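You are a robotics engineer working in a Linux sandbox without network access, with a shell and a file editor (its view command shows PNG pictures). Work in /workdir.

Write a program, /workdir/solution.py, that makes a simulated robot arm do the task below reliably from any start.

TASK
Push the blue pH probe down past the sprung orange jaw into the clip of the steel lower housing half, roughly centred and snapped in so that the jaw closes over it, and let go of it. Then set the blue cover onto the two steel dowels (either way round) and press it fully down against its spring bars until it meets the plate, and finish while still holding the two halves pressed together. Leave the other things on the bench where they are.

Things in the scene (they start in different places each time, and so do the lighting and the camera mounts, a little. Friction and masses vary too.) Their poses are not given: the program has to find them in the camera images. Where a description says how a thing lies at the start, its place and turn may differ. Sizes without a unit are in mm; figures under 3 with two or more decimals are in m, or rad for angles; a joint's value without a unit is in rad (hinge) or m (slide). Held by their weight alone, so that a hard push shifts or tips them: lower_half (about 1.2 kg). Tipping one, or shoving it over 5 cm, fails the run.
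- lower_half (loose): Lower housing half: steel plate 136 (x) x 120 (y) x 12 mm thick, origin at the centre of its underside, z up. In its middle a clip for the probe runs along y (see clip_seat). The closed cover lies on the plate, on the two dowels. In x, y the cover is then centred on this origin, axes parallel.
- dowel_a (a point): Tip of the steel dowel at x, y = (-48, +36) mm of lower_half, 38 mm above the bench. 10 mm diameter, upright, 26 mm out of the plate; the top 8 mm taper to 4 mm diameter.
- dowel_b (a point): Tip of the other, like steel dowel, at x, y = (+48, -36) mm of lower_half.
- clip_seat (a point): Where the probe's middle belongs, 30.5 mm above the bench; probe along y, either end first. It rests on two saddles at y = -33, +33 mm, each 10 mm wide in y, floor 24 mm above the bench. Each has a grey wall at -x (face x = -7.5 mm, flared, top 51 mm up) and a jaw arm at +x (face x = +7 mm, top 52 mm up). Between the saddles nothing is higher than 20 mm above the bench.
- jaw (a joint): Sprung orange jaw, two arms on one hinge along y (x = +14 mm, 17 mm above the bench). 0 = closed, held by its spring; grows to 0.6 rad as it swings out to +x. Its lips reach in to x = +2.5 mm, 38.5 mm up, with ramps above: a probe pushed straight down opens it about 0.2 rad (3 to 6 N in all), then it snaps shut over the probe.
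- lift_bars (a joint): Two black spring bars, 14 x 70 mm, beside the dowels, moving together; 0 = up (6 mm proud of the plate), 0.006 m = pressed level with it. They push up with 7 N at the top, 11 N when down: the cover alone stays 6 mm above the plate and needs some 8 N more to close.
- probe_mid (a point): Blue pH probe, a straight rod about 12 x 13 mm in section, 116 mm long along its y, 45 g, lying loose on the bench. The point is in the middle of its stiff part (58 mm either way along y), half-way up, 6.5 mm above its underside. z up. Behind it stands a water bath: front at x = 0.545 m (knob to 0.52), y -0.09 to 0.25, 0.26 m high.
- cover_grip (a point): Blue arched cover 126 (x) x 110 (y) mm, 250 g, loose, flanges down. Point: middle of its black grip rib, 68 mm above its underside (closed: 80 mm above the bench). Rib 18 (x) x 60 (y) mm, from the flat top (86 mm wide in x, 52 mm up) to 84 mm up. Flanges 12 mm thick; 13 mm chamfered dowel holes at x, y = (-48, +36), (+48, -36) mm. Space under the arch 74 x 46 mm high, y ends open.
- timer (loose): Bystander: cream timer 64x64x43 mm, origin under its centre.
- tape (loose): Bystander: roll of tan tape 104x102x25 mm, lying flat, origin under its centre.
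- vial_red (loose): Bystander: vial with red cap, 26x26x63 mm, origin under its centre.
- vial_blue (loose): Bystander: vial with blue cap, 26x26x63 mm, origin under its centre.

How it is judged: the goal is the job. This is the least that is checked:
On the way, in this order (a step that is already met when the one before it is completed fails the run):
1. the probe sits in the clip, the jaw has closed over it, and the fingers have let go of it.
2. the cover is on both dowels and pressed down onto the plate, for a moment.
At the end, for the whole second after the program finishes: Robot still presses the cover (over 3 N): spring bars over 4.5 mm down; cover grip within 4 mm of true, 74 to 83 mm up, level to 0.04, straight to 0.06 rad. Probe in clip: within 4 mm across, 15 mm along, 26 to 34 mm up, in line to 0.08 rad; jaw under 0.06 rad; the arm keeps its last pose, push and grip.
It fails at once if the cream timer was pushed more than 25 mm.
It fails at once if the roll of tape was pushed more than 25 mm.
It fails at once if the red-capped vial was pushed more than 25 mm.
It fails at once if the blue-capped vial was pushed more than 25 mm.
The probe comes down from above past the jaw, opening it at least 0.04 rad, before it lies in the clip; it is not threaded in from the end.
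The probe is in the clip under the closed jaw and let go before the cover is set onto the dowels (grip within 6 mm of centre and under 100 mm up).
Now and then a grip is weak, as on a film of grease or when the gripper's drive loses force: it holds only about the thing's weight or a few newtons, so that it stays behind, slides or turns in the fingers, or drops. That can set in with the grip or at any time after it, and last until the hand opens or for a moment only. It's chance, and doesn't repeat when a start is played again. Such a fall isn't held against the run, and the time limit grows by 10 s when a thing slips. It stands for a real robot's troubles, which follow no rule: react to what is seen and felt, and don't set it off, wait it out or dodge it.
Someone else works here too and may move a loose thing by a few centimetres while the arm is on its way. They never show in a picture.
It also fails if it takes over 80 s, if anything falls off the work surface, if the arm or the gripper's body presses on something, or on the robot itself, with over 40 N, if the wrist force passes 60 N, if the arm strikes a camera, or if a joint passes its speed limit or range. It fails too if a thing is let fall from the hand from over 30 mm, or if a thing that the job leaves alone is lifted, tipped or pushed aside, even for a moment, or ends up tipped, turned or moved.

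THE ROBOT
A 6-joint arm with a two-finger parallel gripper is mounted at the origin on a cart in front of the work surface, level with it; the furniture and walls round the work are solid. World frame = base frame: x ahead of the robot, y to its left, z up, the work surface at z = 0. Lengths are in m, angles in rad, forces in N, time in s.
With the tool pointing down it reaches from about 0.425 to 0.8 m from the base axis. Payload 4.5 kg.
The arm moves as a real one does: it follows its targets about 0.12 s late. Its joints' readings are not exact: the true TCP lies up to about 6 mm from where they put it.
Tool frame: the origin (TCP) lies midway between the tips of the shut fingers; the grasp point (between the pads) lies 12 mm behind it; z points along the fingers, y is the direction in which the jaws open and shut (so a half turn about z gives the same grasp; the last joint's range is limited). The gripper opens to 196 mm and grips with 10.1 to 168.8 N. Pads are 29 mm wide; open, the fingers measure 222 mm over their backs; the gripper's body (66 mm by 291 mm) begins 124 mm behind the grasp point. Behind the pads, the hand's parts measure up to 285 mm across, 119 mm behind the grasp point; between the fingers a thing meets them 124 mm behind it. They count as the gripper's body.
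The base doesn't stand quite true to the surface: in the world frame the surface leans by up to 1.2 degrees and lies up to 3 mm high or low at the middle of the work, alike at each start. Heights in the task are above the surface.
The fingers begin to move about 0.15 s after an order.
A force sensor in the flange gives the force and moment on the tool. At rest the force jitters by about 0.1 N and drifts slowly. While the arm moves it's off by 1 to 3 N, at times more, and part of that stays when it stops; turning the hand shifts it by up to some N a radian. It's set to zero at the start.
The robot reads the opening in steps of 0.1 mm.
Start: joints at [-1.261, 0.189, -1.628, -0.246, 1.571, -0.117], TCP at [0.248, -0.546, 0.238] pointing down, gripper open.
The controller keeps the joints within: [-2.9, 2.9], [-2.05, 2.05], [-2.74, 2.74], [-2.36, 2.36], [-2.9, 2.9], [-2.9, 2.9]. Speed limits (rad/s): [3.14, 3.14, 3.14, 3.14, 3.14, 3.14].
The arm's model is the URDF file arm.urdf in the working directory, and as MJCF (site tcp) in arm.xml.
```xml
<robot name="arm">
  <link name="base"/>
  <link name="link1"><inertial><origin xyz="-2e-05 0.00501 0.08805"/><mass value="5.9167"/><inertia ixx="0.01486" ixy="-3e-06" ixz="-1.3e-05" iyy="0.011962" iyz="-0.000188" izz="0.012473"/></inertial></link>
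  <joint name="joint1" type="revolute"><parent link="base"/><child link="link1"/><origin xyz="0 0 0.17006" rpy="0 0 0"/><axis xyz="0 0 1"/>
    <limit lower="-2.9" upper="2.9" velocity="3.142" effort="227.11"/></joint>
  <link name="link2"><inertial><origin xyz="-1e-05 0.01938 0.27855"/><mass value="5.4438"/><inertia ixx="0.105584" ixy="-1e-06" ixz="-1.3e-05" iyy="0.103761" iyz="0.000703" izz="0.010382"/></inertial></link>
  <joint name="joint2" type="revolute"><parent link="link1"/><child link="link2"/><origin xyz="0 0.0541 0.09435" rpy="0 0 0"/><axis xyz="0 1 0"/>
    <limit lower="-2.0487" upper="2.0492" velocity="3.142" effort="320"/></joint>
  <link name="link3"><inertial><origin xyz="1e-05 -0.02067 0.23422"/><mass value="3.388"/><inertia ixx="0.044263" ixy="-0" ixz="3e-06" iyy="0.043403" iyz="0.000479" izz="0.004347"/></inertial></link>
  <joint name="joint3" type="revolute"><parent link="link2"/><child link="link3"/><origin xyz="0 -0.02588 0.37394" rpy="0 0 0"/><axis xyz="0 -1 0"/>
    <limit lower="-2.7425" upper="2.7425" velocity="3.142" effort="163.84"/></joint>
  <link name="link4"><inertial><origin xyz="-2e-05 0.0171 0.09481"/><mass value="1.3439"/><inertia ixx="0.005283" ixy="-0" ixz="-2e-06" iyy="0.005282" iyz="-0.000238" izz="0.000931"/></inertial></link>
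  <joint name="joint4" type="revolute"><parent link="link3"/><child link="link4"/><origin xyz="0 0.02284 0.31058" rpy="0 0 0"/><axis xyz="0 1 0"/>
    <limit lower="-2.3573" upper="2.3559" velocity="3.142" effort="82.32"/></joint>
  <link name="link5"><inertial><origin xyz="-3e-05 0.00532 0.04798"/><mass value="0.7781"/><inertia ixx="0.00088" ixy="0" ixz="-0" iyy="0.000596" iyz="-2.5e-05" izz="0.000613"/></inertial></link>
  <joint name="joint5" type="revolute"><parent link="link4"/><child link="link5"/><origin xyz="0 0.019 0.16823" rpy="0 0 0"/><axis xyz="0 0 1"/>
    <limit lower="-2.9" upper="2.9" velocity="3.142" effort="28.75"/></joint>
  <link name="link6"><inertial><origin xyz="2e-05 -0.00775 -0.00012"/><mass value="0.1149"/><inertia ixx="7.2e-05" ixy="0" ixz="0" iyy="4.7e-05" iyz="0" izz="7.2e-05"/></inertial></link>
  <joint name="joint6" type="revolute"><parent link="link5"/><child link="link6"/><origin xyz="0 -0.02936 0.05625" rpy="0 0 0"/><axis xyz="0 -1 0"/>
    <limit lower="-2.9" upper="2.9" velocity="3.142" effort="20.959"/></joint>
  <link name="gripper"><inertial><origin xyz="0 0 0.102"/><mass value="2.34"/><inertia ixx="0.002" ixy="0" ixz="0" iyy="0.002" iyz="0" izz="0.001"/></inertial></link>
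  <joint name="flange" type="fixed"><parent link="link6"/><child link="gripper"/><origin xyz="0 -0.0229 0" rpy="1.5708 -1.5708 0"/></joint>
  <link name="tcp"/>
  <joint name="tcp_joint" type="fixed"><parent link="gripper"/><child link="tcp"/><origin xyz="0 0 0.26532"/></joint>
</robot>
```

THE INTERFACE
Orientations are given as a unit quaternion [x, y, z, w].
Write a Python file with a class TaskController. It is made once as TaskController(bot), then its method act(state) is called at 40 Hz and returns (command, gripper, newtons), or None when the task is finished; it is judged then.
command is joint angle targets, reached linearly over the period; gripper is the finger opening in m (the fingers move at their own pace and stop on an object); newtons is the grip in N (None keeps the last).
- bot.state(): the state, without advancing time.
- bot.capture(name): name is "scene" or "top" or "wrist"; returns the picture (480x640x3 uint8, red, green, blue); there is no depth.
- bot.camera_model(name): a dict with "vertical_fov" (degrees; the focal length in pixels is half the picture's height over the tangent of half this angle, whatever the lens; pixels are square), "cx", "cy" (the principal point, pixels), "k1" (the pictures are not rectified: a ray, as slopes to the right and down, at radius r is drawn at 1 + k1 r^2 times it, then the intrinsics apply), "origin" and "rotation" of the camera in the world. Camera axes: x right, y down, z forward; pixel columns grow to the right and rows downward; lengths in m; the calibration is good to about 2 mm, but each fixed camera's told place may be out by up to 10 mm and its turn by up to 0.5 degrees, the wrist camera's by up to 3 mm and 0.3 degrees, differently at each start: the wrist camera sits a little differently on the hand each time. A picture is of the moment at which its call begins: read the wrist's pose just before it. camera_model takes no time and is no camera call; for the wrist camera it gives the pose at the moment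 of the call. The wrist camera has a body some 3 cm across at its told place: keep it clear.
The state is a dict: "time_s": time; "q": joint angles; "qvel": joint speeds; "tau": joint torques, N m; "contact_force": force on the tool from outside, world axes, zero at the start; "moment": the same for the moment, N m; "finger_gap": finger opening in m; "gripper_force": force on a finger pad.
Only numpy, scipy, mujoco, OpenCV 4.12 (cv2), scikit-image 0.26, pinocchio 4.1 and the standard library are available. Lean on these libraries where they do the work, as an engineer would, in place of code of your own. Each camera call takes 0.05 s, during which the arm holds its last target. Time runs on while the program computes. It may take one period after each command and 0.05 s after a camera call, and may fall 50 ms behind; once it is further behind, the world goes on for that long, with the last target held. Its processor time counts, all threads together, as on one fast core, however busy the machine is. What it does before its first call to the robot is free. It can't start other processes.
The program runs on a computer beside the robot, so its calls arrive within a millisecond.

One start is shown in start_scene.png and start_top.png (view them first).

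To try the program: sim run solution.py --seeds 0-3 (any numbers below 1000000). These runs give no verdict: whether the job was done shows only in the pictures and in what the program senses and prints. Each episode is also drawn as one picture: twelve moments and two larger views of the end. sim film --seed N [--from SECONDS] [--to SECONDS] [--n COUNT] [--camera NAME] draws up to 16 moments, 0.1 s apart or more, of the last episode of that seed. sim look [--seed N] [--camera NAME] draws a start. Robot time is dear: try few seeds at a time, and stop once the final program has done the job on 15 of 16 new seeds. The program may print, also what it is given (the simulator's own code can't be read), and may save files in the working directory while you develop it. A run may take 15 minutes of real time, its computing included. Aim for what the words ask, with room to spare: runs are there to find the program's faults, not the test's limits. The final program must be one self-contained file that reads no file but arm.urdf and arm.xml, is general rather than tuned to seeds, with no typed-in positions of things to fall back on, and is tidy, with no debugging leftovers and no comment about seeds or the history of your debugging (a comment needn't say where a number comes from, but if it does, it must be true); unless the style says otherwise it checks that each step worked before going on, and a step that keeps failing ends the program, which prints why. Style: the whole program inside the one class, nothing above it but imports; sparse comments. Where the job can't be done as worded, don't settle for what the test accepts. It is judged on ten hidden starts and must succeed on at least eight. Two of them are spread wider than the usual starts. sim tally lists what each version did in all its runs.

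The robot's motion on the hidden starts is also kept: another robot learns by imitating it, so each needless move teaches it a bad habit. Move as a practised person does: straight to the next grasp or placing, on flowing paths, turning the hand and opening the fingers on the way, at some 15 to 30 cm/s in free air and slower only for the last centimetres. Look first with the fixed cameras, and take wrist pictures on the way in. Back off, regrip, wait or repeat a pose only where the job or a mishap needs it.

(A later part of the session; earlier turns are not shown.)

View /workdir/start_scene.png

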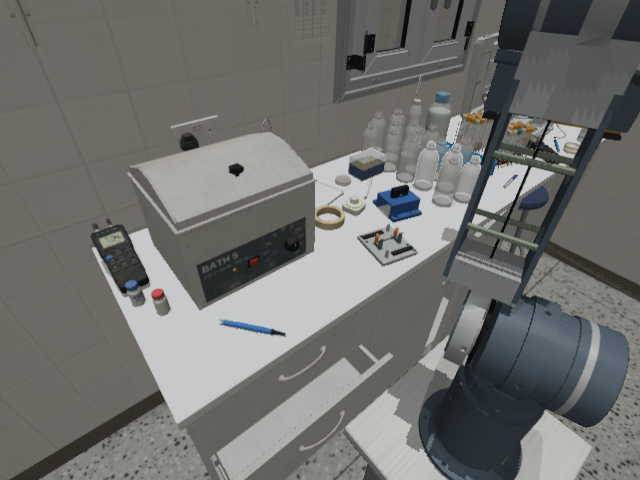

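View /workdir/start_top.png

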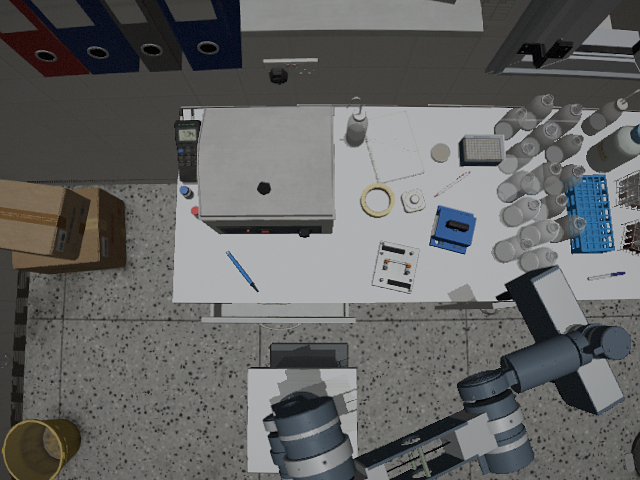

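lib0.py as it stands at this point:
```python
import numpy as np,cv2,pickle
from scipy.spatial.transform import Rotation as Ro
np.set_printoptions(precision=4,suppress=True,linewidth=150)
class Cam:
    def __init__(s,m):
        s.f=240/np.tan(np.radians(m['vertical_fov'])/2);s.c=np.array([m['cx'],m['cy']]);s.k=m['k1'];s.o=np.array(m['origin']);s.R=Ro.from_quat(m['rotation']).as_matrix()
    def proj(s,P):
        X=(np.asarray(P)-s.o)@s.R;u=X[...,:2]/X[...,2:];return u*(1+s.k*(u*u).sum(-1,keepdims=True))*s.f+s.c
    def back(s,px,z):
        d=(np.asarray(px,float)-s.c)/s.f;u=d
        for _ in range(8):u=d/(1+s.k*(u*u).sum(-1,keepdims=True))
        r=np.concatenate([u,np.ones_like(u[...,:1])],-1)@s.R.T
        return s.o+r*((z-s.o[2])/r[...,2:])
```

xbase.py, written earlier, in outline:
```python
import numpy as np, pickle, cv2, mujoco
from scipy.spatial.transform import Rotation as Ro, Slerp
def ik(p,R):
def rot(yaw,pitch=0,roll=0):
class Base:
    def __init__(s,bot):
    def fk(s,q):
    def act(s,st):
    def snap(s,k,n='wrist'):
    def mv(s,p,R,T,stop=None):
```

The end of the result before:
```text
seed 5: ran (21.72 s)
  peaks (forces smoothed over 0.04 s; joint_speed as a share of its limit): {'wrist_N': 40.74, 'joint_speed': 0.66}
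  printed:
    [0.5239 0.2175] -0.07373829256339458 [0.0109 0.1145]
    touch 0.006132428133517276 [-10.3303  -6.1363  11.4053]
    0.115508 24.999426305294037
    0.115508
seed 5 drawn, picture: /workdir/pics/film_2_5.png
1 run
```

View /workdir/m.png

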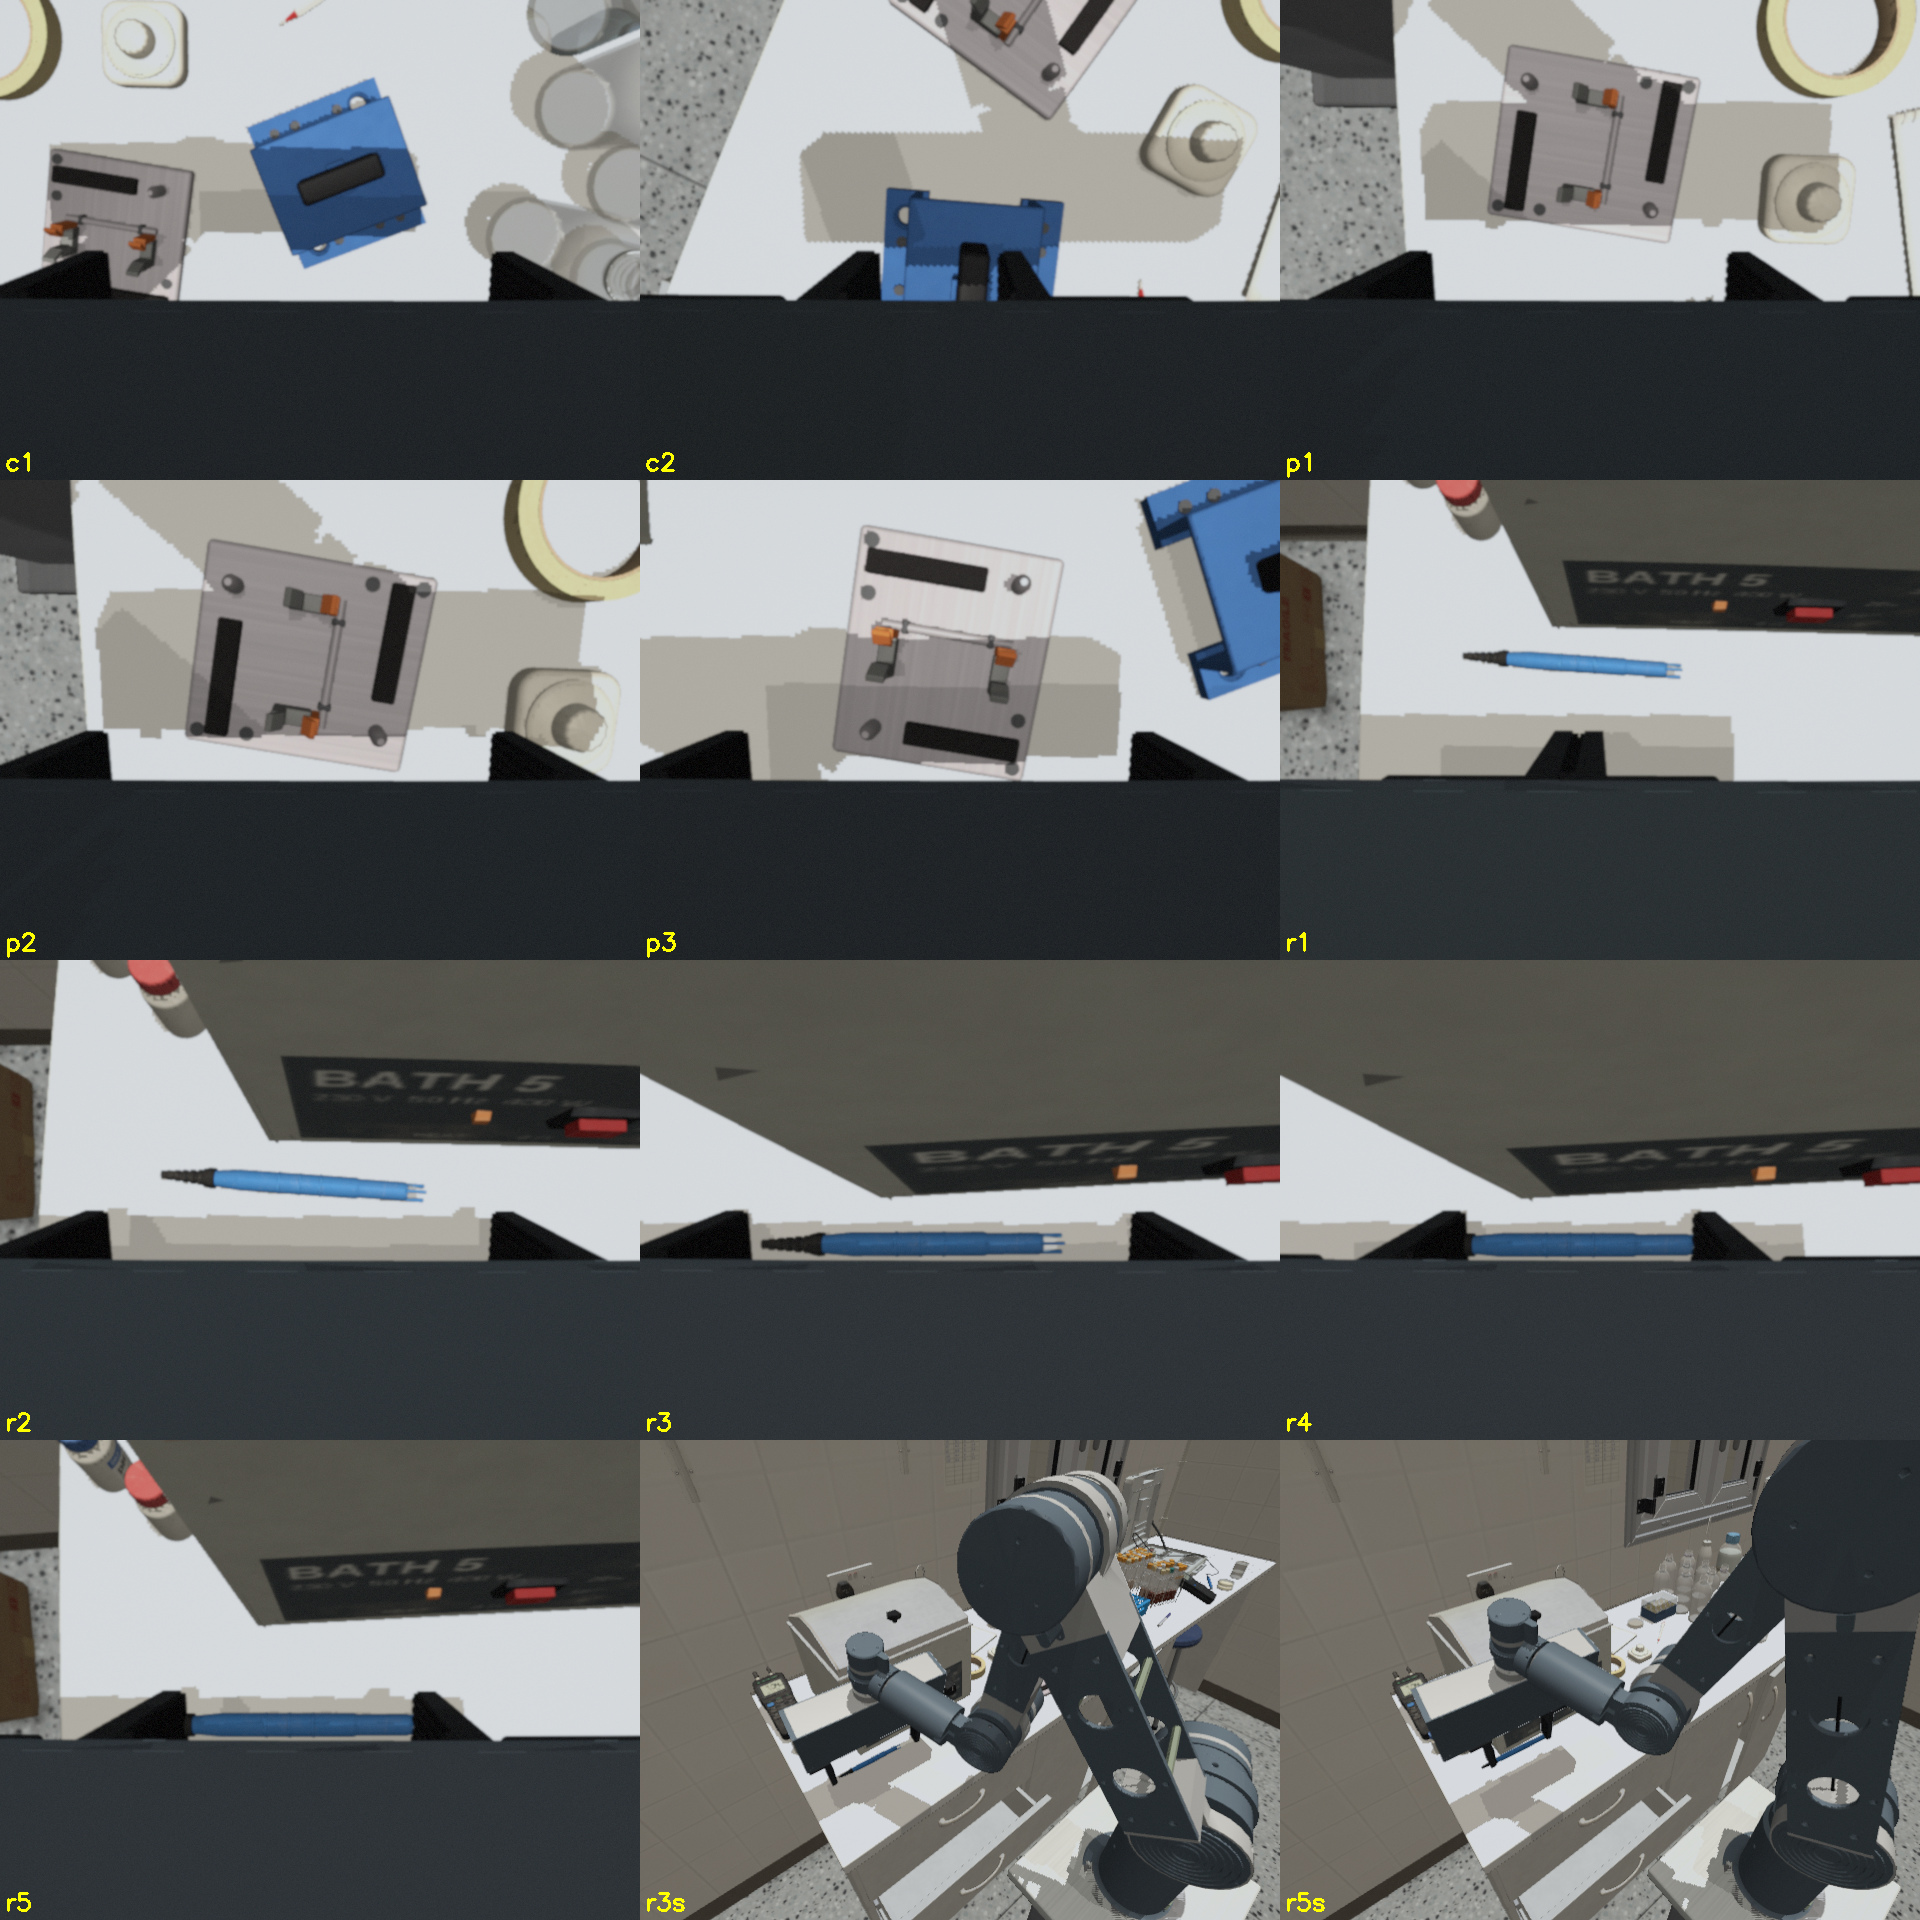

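```bash
cd /workdir; python - <<'E'
from lib0 import *
from xbase import *
D=pickle.load(open('d/p1.pkl','rb'))
b=Base.__new__(Base);b.m=mujoco.MjModel.from_xml_path('arm.xml');b.d=mujoco.MjData(b.m)
for k in ['w0','c1','c2','p1','p3','mv','r1','r3']:
    im,m,st=D[k];p,R=b.fk(st['q']);c=Cam(m);print(k,R.T@(c.o-p),Ro.from_matrix(R.T@c.R).as_rotvec(),st['finger_gap'],st['contact_force'])
L=D['log']
for i,(st,q) in enumerate(L):
    if st['time_s']>16.6 and st['time_s']<19.6 or i%14==0:print(f"{st['time_s']:.3f}",b.fk(q)[0]*1e3,(b.fk(st['q'])[0]-b.fk(q)[0]).round(4)*1e3,st['contact_force'].round(1),st['finger_gap'],round(st['gripper_force'],1))
ims=[cv2.resize(D['p3'][0][30:310,170:450],None,fx=3.4,fy=3.4,interpolation=cv2.INTER_CUBIC),cv2.resize(D['c1'][0][30:310,190:470],None,fx=3.4,fy=3.4,interpolation=cv2.INTER_CUBIC),
cv2.resize(D['c2'][0][100:380,190:470],None,fx=3.4,fy=3.4,interpolation=cv2.INTER_CUBIC),cv2.resize((255*(D['r1'][0][100:380,160:440]/255)**.5).astype(np.uint8),None,fx=3.4,fy=3.4,interpolation=cv2.INTER_CUBIC)]
cv2.imwrite('m.png',np.vstack([np.hstack(ims[:2]),np.hstack(ims[2:])])[...,::-1])
E
```

View /workdir/m.png

```text
w0 [ 0.0685  0.0173 -0.246 ] [-0.1487 -0.147   1.5667] 0.196444 [ 0.1003  0.1106 -0.1946]
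c1 [ 0.0685  0.0173 -0.246 ] [-0.1487 -0.147   1.5667] 0.196042 [-2.4682 -2.6927 -0.2496]
c2 [ 0.0685  0.0173 -0.246 ] [-0.1487 -0.147   1.5667] 0.060032 [ 2.4613 -5.9037  0.7102]
p1 [ 0.0685  0.0173 -0.246 ] [-0.1487 -0.147   1.5667] 0.15021400000000001 [ 1.3177 -6.5407 -0.2088]
p3 [ 0.0685  0.0173 -0.246 ] [-0.1487 -0.147   1.5667] 0.196042 [-1.8738 -3.0923 -0.0836]
mv [ 0.0685  0.0173 -0.246 ] [-0.1487 -0.147   1.5667] 0.000402 [-2.5667 -1.2676 -0.0794]
r1 [ 0.0685  0.0173 -0.246 ] [-0.1487 -0.147   1.5667] 0.000402 [-3.2354 -3.2448 -0.3977]
r3 [ 0.0685  0.0173 -0.246 ] [-0.1487 -0.147   1.5667] 0.196042 [-3.0084 -2.2422 -0.2327]
0.000 [ 248.3502 -546.0401  238.3437] [0. 0. 0.] [0. 0. 0.] 0.196444 0.0
0.500 [ 261.3379 -539.8034  234.6708] [-8.  -4.2  3.2] [-1.5 -0.1 -0.3] 0.196042 0.0
0.850 [ 320.465  -511.4103  217.9483] [-23.3 -11.6   7.7] [-0.5 -1.3 -0.7] 0.196042 0.0
1.200 [ 406.2399 -470.2208  193.6893] [-28.2 -13.5   8.4] [-3.2  0.3  0.5] 0.196042 0.0
1.550 [ 471.5354 -438.8658  175.2222] [-17.6  -7.8   4.9] [-0.7 -1.4 -0.7] 0.196042 0.0
1.900 [ 489.9503 -430.0229  170.014 ] [-2.4 -0.7  0.6] [-1.4 -2.5  0.1] 0.196042 0.0
2.250 [ 490.    -429.999  170.   ] [-0.1 -0.1  0.1] [-2.5 -2.7 -0.2] 0.196042 0.0
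2.650 [ 491.0747 -430.5355  166.7755] [-0.4  0.1  2.4] [-2.3 -3.1  1. ] 0.16106800000000002 0.0
3.000 [ 495.9679 -432.9828  152.0946] [-1.4  0.4  6.8] [-1.3 -5.7  0.9] 0.083616 0.0
3.350 [ 503.0667 -436.5332  130.7972] [-1.8  0.6  7.8] [ 0.1 -4.9  1.3] 0.060032 0.0
3.700 [ 508.4708 -439.2361  114.5847] [-1.   0.2  5. ] [ 1.8 -5.  -0. ] 0.060032 0.0
4.050 [ 509.995  -439.9984  110.0123] [ 0.3 -0.4  1.2] [ 2.6 -6.1  0.7] 0.060032 0.0
4.400 [ 509.9991 -440.0004  110.    ] [ 0.1 -0.1  0.2] [ 2.5 -5.9  0.7] 0.060032 0.0
4.800 [ 504.8225 -423.2553  111.5223] [ 2.7 -9.6 -2. ] [ 1.8 -7.  -1.4] 0.060032 0.0
5.150 [ 487.7838 -368.1284  116.5338] [  5.9 -19.1  -2.4] [ 3.3 -5.2  1. ] 0.060032 0.0
5.500 [ 476.5448 -331.7658  119.8395] [ 2.3 -7.1 -1.2] [ 0.7 -5.   0.1] 0.060032 0.0
5.850 [ 475.999 -330.     120.   ] [ 0.  -0.1 -0.2] [ 1.2 -6.8  0.3] 0.064856 0.0
6.200 [ 475.999 -330.     120.   ] [-0.  -0.1 -0. ] [ 0.6 -6.6 -0.1] 0.139092 0.0
6.600 [ 475.9982 -326.7384  110.2152] [ 0.4 -2.4  7.5] [ 1.  -6.3  0.9] 0.195774 0.0
6.950 [ 475.9988 -314.7034   74.1102] [ 0.  -3.9 12. ] [ 1.4 -5.2 -0.8] 0.196042 0.0
7.300 [ 475.999 -310.      60.   ] [-0.1 -0.3  1.3] [ 0.7 -6.2 -0.1] 0.196042 0.0
7.700 [ 475.9819 -309.9835   60.    ] [ 0.1 -0.1  0.1] [ 0.7 -6.3  0.2] 0.196042 0.0
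8.050 [ 470.3922 -304.272    60.    ] [ 2.7 -2.8 -1.1] [ 2.3 -6.1 -0.2] 0.196042 0.0
8.400 [ 452.9988 -286.4993   60.    ] [ 6.1 -6.3 -1.1] [-0.3 -5.4 -1.5] 0.196042 0.0
8.750 [ 435.6057 -268.7269   60.    ] [ 4.6 -4.7 -1. ] [ 0.2 -4.2  0.2] 0.196042 0.0
9.100 [ 430.0162 -263.0156   60.    ] [ 0.4 -0.5 -1. ] [-2.8 -3.1  0.3] 0.196042 0.0
9.450 [ 430.    -262.999   60.   ] [-0.   0.  -0.2] [-1.9 -3.1 -0.1] 0.196042 0.0
9.850 [ 430.     -262.9989   93.4768] [ -0.4   0.4 -15.6] [-1.8 -3.1 -0.1] 0.16106800000000002 0.0
10.200 [ 429.4208 -253.5571  101.1584] [ 0.6 -8.  -0.9] [-1.1 -4.5 -0.2] 0.083616 0.0
10.550 [ 424.0687 -166.3189  111.8625] [  2.2 -33.6  -4.1] [-2.4 -3.4 -0.1] 0.0067 0.0
10.900 [ 420.0856 -101.3943  119.8288] [  0.8 -11.5  -1.5] [-4.1 -0.9 -0.1] 0.000402 0.0
11.300 [421.4198 -88.6401 119.2901] [-1.  -8.4  0.5] [-3.  -3.6 -0.4] 0.000402 0.0
11.650 [432.6976   1.5824 113.6512] [ -3.8 -37.4   3.2] [-1.3 -4.4  0.8] 0.000402 0.0
12.000 [449.536  136.2895 105.232 ] [ -5.1 -42.9   3. ] [-2.5 -3.2 -1.1] 0.000402 0.0
12.350 [459.2314 213.8519 100.3843] [ -2.6 -16.4   1.3] [-2.6 -0.4 -0.4] 0.000402 0.0
12.700 [460.    220.001 100.   ] [-0.2 -0.3  0.1] [-3.2 -3.  -0.5] 0.000402 0.0
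13.150 [461.7376 220.2915  96.5248] [-1.1 -0.2  3.1] [-4.2 -2.8 -0.5] 0.005226 0.0
13.500 [477.7938 222.967   64.4124] [-5.4 -0.6 13. ] [-3.4 -2.7  0.1] 0.079596 0.0
13.850 [489.7432 224.9582  40.5136] [-2.8 -0.3  3.8] [-3.5 -2.6 -1. ] 0.157316 0.0
14.200 [490.    225.001  40.   ] [-0.1  0.3  0.2] [-3.5 -2.9 -0.6] 0.195908 0.0
14.550 [490.    225.001  40.   ] [-0.   0.1  0.1] [-3.6 -2.7 -0.2] 0.196042 0.0
15.000 [503.0134 222.1062  32.3195] [-7.   1.7  4.3] [-3.5 -2.2 -0.2] 0.196042 0.0
15.350 [523.3426 217.5826  20.321 ] [-4.   0.8  2.3] [-2.9 -2.5 -2. ] 0.196042 0.0
15.700 [523.8866 217.4626  19.8372] [0.1 0.1 0.3] [-3.6 -2.6 -1.1] 0.196042 0.0
16.050 [523.8866 217.4625  18.1466] [-0.   0.   0.7] [-3.6 -2.3 -0.8] 0.196042 0.0
16.400 [523.8866 217.4624  14.0538] [0.2 0.1 1.7] [-3.3 -2.9 -0.7] 0.196042 0.0
16.625 [523.8866 217.4623  10.2994] [0.4 0.1 2.2] [-3.  -2.1 -0.4] 0.196042 0.0
16.650 [523.8866 217.4623   9.8419] [0.4 0.1 2.2] [-3.3 -2.  -0.2] 0.196042 0.0
16.675 [523.8866 217.4622   9.378 ] [0.4 0.1 2.2] [-3.4 -2.3 -0.6] 0.196042 0.0
16.700 [523.8866 217.4622   8.9082] [0.3 0.1 2.3] [-3.4 -2.5 -0.4] 0.196042 0.0
16.725 [523.8866 217.4622   8.433 ] [0.3 0.1 2.3] [-3.  -2.4 -0.4] 0.196042 0.0
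16.750 [523.8866 217.4622   7.9528] [0.3 0.1 2.3] [-3.8 -2.4 -0.1] 0.196042 0.0
16.775 [523.8866 217.4622   7.4684] [0.2 0.1 2.3] [-3.8 -2.3 -0.4] 0.196042 0.0
16.800 [523.8866 217.4622   6.9801] [0.2 0.  2.3] [-3.9 -2.5  0.1] 0.196042 0.0
16.825 [523.8866 217.4622   6.4885] [0.2 0.  2.3] [-3.7 -2.7 -0.2] 0.196042 0.0
16.850 [523.8866 217.4621   5.9941] [0.2 0.  2.3] [-3.5 -2.6 -0.6] 0.196042 0.0
16.875 [523.8865 217.4621   5.4975] [0.1 0.  2.3] [-3.6 -2.3 -0.3] 0.196042 0.0
16.900 [523.8865 217.4621   4.9993] [0.1 0.  2.3] [-3.5 -2.6 -0.3] 0.196042 0.0
16.925 [523.8865 217.4621   4.4999] [0.1 0.  2.3] [-3.  -2.4 -0.1] 0.196042 0.0
16.950 [523.8865 217.4621   4.    ] [0.1 0.  2.3] [-4.6 -3.3  3. ] 0.196042 2.5
16.975 [523.8865 217.4621   3.5001] [0.3 0.1 2.6] [-10.3  -6.1  11.4] 0.196042 5.7
17.000 [523.8866 217.463    3.5104] [0.5 0.2 2.4] [-16.5  -9.3  19. ] 0.195908 9.7
17.025 [523.8866 217.463    3.5745] [0.6 0.3 2.3] [-21.6 -13.1  25.9] 0.195908 12.9
17.050 [523.8866 217.463    3.726 ] [0.7 0.3 2.1] [-24.4 -15.2  29.3] 0.195908 14.9
17.075 [523.8866 217.4629   3.9796] [0.8 0.3 1.8] [-26.5 -15.9  31.8] 0.195908 16.1
17.100 [523.8866 217.4628   4.3339] [0.8 0.3 1.4] [-27.6 -16.3  32.4] 0.195908 16.4
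17.125 [523.8866 217.4626   4.7749] [0.8 0.3 1. ] [-26.  -15.8  31.9] 0.195908 15.7
17.150 [523.8866 217.4625   5.279 ] [0.8 0.3 0.5] [-25.7 -15.7  31.5] 0.195908 15.9
17.175 [523.8866 217.4623   5.8163] [ 0.7  0.3 -0. ] [-24.8 -14.7  28.7] 0.195908 14.5
17.200 [523.8866 217.4621   6.3535] [ 0.7  0.3 -0.5] [-20.5 -12.7  23.7] 0.195908 12.1
17.225 [523.8865 217.462    6.8576] [ 0.6  0.2 -0.9] [-15.1 -10.1  18.6] 0.195908 9.6
17.250 [523.8865 217.4619   7.2986] [ 0.5  0.2 -1.2] [-10.4  -7.4  13.6] 0.195908 6.8
17.275 [523.8865 217.4617   7.6529] [ 0.3  0.1 -1.5] [-6.7 -5.1  8.7] 0.195908 4.5
17.300 [523.8865 217.4617   7.9065] [ 0.1  0.1 -1.6] [-3.7 -3.4  4.8] 0.195908 2.5
17.325 [523.8865 217.4616   8.0581] [-0.   0.  -1.6] [-2.1 -2.1  1.7] 0.195908 1.0
17.350 [523.8865 217.4616   8.1222] [-0.2 -0.1 -1.6] [-2.9 -2.2  0.1] 0.196042 0.3
17.375 [523.8865 217.4616   8.1324] [-0.3 -0.1 -1.6] [-3.  -2.2 -0.2] 0.196042 0.2
17.500 [523.8865 217.4616   8.1324] [-0.6 -0.3 -1.1] [-3.3 -2.3 -0.8] 0.196042 0.0
17.525 [523.8865 217.4616   8.1324] [-0.6 -0.3 -1. ] [-3.3 -2.5 -0.8] 0.196042 0.0
17.550 [523.8865 217.4616   8.1324] [-0.6 -0.3 -1. ] [-3.5 -2.4 -0.6] 0.196042 0.0
17.575 [523.8865 217.4616   8.1324] [-0.6 -0.2 -0.9] [-3.5 -2.7 -0.9] 0.196042 0.0
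17.600 [523.8865 217.4616   8.1324] [-0.5 -0.2 -0.8] [-3.3 -2.5 -1.2] 0.196042 0.0
17.625 [523.8865 217.4616   8.1324] [-0.5 -0.2 -0.7] [-3.2 -2.5 -1.4] 0.196042 0.0
17.650 [523.8865 217.4616   8.1324] [-0.4 -0.2 -0.6] [-3.9 -2.3 -1.3] 0.194434 0.0
17.675 [523.8865 217.4616   8.1324] [-0.4 -0.2 -0.5] [-3.5 -2.5 -1.7] 0.191218 0.0
17.700 [523.8865 217.4616   8.1324] [-0.3 -0.2 -0.5] [-3.5 -2.6 -1.8] 0.187064 0.0
17.725 [523.8865 217.4616   8.1324] [-0.3 -0.1 -0.4] [-3.3 -2.5 -1.1] 0.18224 0.0
17.750 [523.8865 217.4616   8.1324] [-0.2 -0.1 -0.3] [-2.9 -2.2 -1.9] 0.177148 0.0
17.775 [523.8865 217.4616   8.1324] [-0.2 -0.1 -0.3] [-3.2 -2.2 -1.4] 0.17192200000000002 0.0
17.800 [523.8865 217.4616   8.1324] [-0.2 -0.1 -0.3] [-3.4 -2.6 -1.5] 0.16656200000000002 0.0
17.825 [523.8865 217.4616   8.1324] [-0.1 -0.1 -0.2] [-3.7 -2.3 -1.1] 0.16106800000000002 0.0
17.850 [523.8865 217.4616   8.1324] [-0.1 -0.1 -0.2] [-3.4 -2.5 -0.9] 0.15557400000000002 0.0
17.875 [523.8865 217.4616   8.1324] [-0.1 -0.1 -0.2] [-3.4 -2.6 -1.3] 0.15008 0.0
17.900 [523.8865 217.4616   8.1324] [-0.1 -0.1 -0.1] [-3.4 -2.5 -1.6] 0.144586 0.0
17.925 [523.8865 217.4616   8.1324] [-0.1 -0.1 -0.1] [-3.1 -2.6 -1.4] 0.139092 0.0
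17.950 [523.8865 217.4616   8.1324] [-0.1 -0.1 -0.1] [-3.  -2.6 -1.3] 0.133464 0.0
17.975 [523.8865 217.4616   8.1324] [-0.  -0.1 -0.1] [-3.  -2.6 -1.1] 0.12797 0.0
18.000 [523.8865 217.4616   8.1324] [-0.  -0.1 -0.1] [-3.4 -2.5 -1.6] 0.122342 0.0
18.025 [523.8865 217.4616   8.1324] [-0.  -0.1 -0. ] [-3.2 -1.7 -1.1] 0.11684800000000001 0.0
18.050 [523.8865 217.4616   8.1324] [-0.  -0.1 -0. ] [-3.  -1.8 -0.8] 0.115508 25.0
18.075 [523.8865 217.4616   8.1324] [-0.  -0.1 -0. ] [-3.1 -2.4 -1.5] 0.115508 25.0
18.100 [523.8865 217.4616   8.1324] [-0.  -0.1 -0. ] [-3.4 -2.1 -1.2] 0.115508 25.0
18.125 [523.8865 217.4616   8.1324] [-0.  -0.1 -0. ] [-3.2 -2.5 -1.3] 0.115508 25.0
18.150 [523.8865 217.4616   8.1324] [-0.  -0.1 -0. ] [-3.5 -2.5 -1.3] 0.115508 25.0
18.175 [523.8865 217.4616   8.1324] [-0.  -0.1 -0. ] [-3.4 -2.2 -1.3] 0.115508 25.0
18.200 [523.8865 217.4616   8.1324] [-0.  -0.1 -0. ] [-3.3 -2.7 -1. ] 0.115508 25.0
18.225 [523.8865 217.4616   8.1324] [-0.  -0.1 -0. ] [-3.2 -2.4 -1.2] 0.115508 25.0
18.250 [523.8865 217.4616   8.1324] [-0.  -0.1 -0. ] [-3.2 -2.5 -1.6] 0.115508 25.0
18.275 [523.8865 217.4616   8.1324] [-0.  -0.1 -0. ] [-3.4 -2.2 -1.2] 0.115508 25.0
18.300 [523.8865 217.4616   8.1324] [-0.  -0.1 -0. ] [-3.4 -2.6 -1.2] 0.115508 25.0
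18.325 [523.8865 217.4616   8.1324] [-0.  -0.1 -0. ] [-3.3 -2.5 -1.6] 0.115508 25.0
18.350 [523.8865 217.4616   8.1324] [-0.  -0.1 -0. ] [-3.  -2.3 -1.1] 0.115508 25.0
18.375 [523.8865 217.4616   8.1324] [-0.  -0.1 -0. ] [-3.3 -2.2 -1.4] 0.115508 25.0
18.400 [523.8865 217.4616   8.1324] [-0.  -0.1 -0. ] [-3.6 -2.5 -1.3] 0.115508 25.0
18.425 [523.8865 217.4616   8.1324] [-0.  -0.1 -0. ] [-3.4 -2.6 -1.1] 0.115508 25.0
18.450 [523.8865 217.4616   8.1324] [-0.  -0.1 -0. ] [-3.6 -2.4 -1.3] 0.115508 25.0
18.475 [523.8865 217.4616   8.1324] [ 0.  -0.1 -0. ] [-3.3 -2.7 -1.2] 0.115508 25.0
18.500 [523.8865 217.4616   8.1324] [ 0.  -0.1 -0. ] [-3.4 -2.4 -1.2] 0.115508 25.0
18.525 [523.8865 217.4616   8.1324] [ 0.  -0.1 -0. ] [-3.1 -2.2 -1.3] 0.115508 25.0
18.550 [523.8865 217.4616   8.1324] [ 0.  -0.1 -0. ] [-3.1 -2.1 -1.9] 0.115508 25.0
18.575 [523.8865 217.4616   8.1324] [ 0.  -0.1 -0. ] [-3.3 -2.5 -1.4] 0.115508 25.0
18.600 [523.8865 217.4616   8.1324] [ 0.  -0.1 -0. ] [-3.  -2.4 -1.7] 0.115508 25.0
18.625 [523.8865 217.4616   8.1324] [ 0.  -0.1 -0. ] [-3.5 -2.3 -2. ] 0.115508 25.0
18.650 [523.8865 217.4616   8.1324] [ 0.  -0.1  0. ] [-3.2 -2.6 -1.4] 0.115508 25.0
18.675 [523.8865 217.4616   8.1324] [ 0.  -0.1  0. ] [-3.4 -2.3 -1.6] 0.115508 25.0
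18.700 [523.8865 217.4616   8.1324] [ 0.  -0.1  0. ] [-3.3 -2.  -1.6] 0.115508 25.0
18.725 [523.8865 217.4616   8.1324] [ 0.  -0.1  0. ] [-3.2 -2.5 -1.7] 0.115508 25.0
18.750 [523.8865 217.4616   8.1324] [ 0.  -0.1  0. ] [-3.4 -2.5 -2.1] 0.115508 25.0
18.775 [523.8865 217.4616   8.1324] [ 0.  -0.1  0. ] [-3.4 -2.4 -1.2] 0.115508 25.0
18.800 [523.8865 217.4616   8.1324] [ 0.  -0.1  0. ] [-3.9 -2.4 -1.7] 0.115508 25.0
18.825 [523.8865 217.4616   8.1324] [ 0.  -0.1  0. ] [-3.7 -2.5 -1.9] 0.115508 25.0
18.850 [523.8865 217.4616   8.1324] [ 0.  -0.1  0. ] [-3.4 -2.3 -1.6] 0.115508 25.0
18.875 [523.8865 217.4616   8.1324] [ 0.  -0.1  0. ] [-3.6 -2.5 -1.5] 0.115508 25.0
18.900 [523.8865 217.4616   8.1324] [ 0.  -0.1  0. ] [-3.3 -2.4 -1.8] 0.115508 25.0
18.925 [523.8865 217.4616   8.1324] [ 0.  -0.1  0. ] [-3.3 -2.3 -1.9] 0.115508 25.0
18.950 [523.8865 217.4616   8.1324] [ 0.  -0.1  0. ] [-3.6 -2.2 -1.8] 0.115508 25.0
18.975 [523.8865 217.4616   8.1324] [ 0.  -0.1  0. ] [-3.3 -2.7 -1.8] 0.115508 25.0
19.050 [523.8806 217.4626   8.1432] [ 0.  -0.1  0. ] [-3.4 -2.4 -2.1] 0.115508 25.0
19.075 [523.8403 217.4626   8.2157] [ 0.1 -0.1 -0.1] [-3.4 -2.5 -1.8] 0.115508 25.0
19.100 [523.7362 217.4626   8.4025] [ 0.2 -0.1 -0.3] [-3.3 -2.4 -1.6] 0.115508 25.0
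19.125 [523.5442 217.4626   8.7476] [ 0.4 -0.1 -0.6] [-3.2 -2.5 -2. ] 0.115508 25.0
19.150 [523.2445 217.4625   9.2861] [ 0.7 -0.1 -1. ] [-3.6 -2.2 -2.1] 0.115508 25.0
19.175 [522.8221 217.4625  10.045 ] [ 1.1 -0.  -1.6] [-3.4 -2.2 -2.2] 0.115508 25.0
19.200 [522.2662 217.4625  11.0438] [ 1.7 -0.  -2.3] [-2.9 -2.1 -2. ] 0.115508 25.0
19.225 [521.5698 217.4625  12.295 ] [ 2.4 -0.  -3. ] [-2.9 -2.1 -2.4] 0.115508 25.0
19.250 [520.7297 217.4625  13.8044] [ 3.  -0.1 -4. ] [-2.6 -2.7 -2.1] 0.115508 25.0
19.275 [519.7459 217.4625  15.5718] [ 3.6 -0.2 -5. ] [-2.8 -2.6 -1.7] 0.115508 25.0
19.300 [518.6218 217.4624  17.5915] [ 4.2 -0.2 -6.2] [-2.2 -2.5 -2.6] 0.115508 25.0
19.325 [517.3634 217.4624  19.8526] [ 4.7 -0.2 -7.3] [-2.2 -2.4 -2.7] 0.115508 25.0
19.350 [515.9791 217.4624  22.3397] [ 5.2 -0.2 -8.4] [-1.8 -1.9 -2.8] 0.115508 25.0
19.375 [514.4798 217.4623  25.0335] [ 5.7 -0.1 -9.5] [-1.9 -1.9 -3. ] 0.115508 25.0
19.400 [512.8783 217.4623  27.9109] [  6.2  -0.1 -10.5] [-3.2 -2.5 -1.8] 0.115508 25.0
19.425 [511.189  217.4623  30.9461] [  6.7  -0.1 -11.5] [-2.5 -2.9 -1.7] 0.115508 25.0
19.450 [509.4278 217.4622  34.1104] [  7.2  -0.1 -12.3] [-2.9 -2.2 -1.4] 0.115508 25.0
19.475 [507.6116 217.4622  37.3734] [  7.6  -0.1 -13. ] [-2.2 -1.8 -2.3] 0.115508 25.0
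19.500 [505.7584 217.4621  40.703 ] [  8.   -0.1 -13.6] [-3.  -2.4 -3.4] 0.115508 25.0
19.525 [503.8865 217.4621  44.0662] [  8.3  -0.1 -14.1] [-2.6 -3.1 -3.7] 0.115508 25.0
19.550 [502.0147 217.462   47.4294] [  8.5  -0.  -14.4] [-2.  -2.1 -2.3] 0.115508 25.0
19.575 [500.1615 217.462   50.759 ] [  8.7  -0.  -14.6] [-2.4 -2.1 -2.5] 0.115508 25.0
19.700 [491.794  217.4618  65.7927] [  8.3   0.1 -13.3] [-3.4 -1.3 -2. ] 0.115508 25.0
20.050 [483.8865 217.4616  80.    ] [ 1.1  0.1 -0.6] [-3.8 -2.4 -0.8] 0.115508 25.0
```

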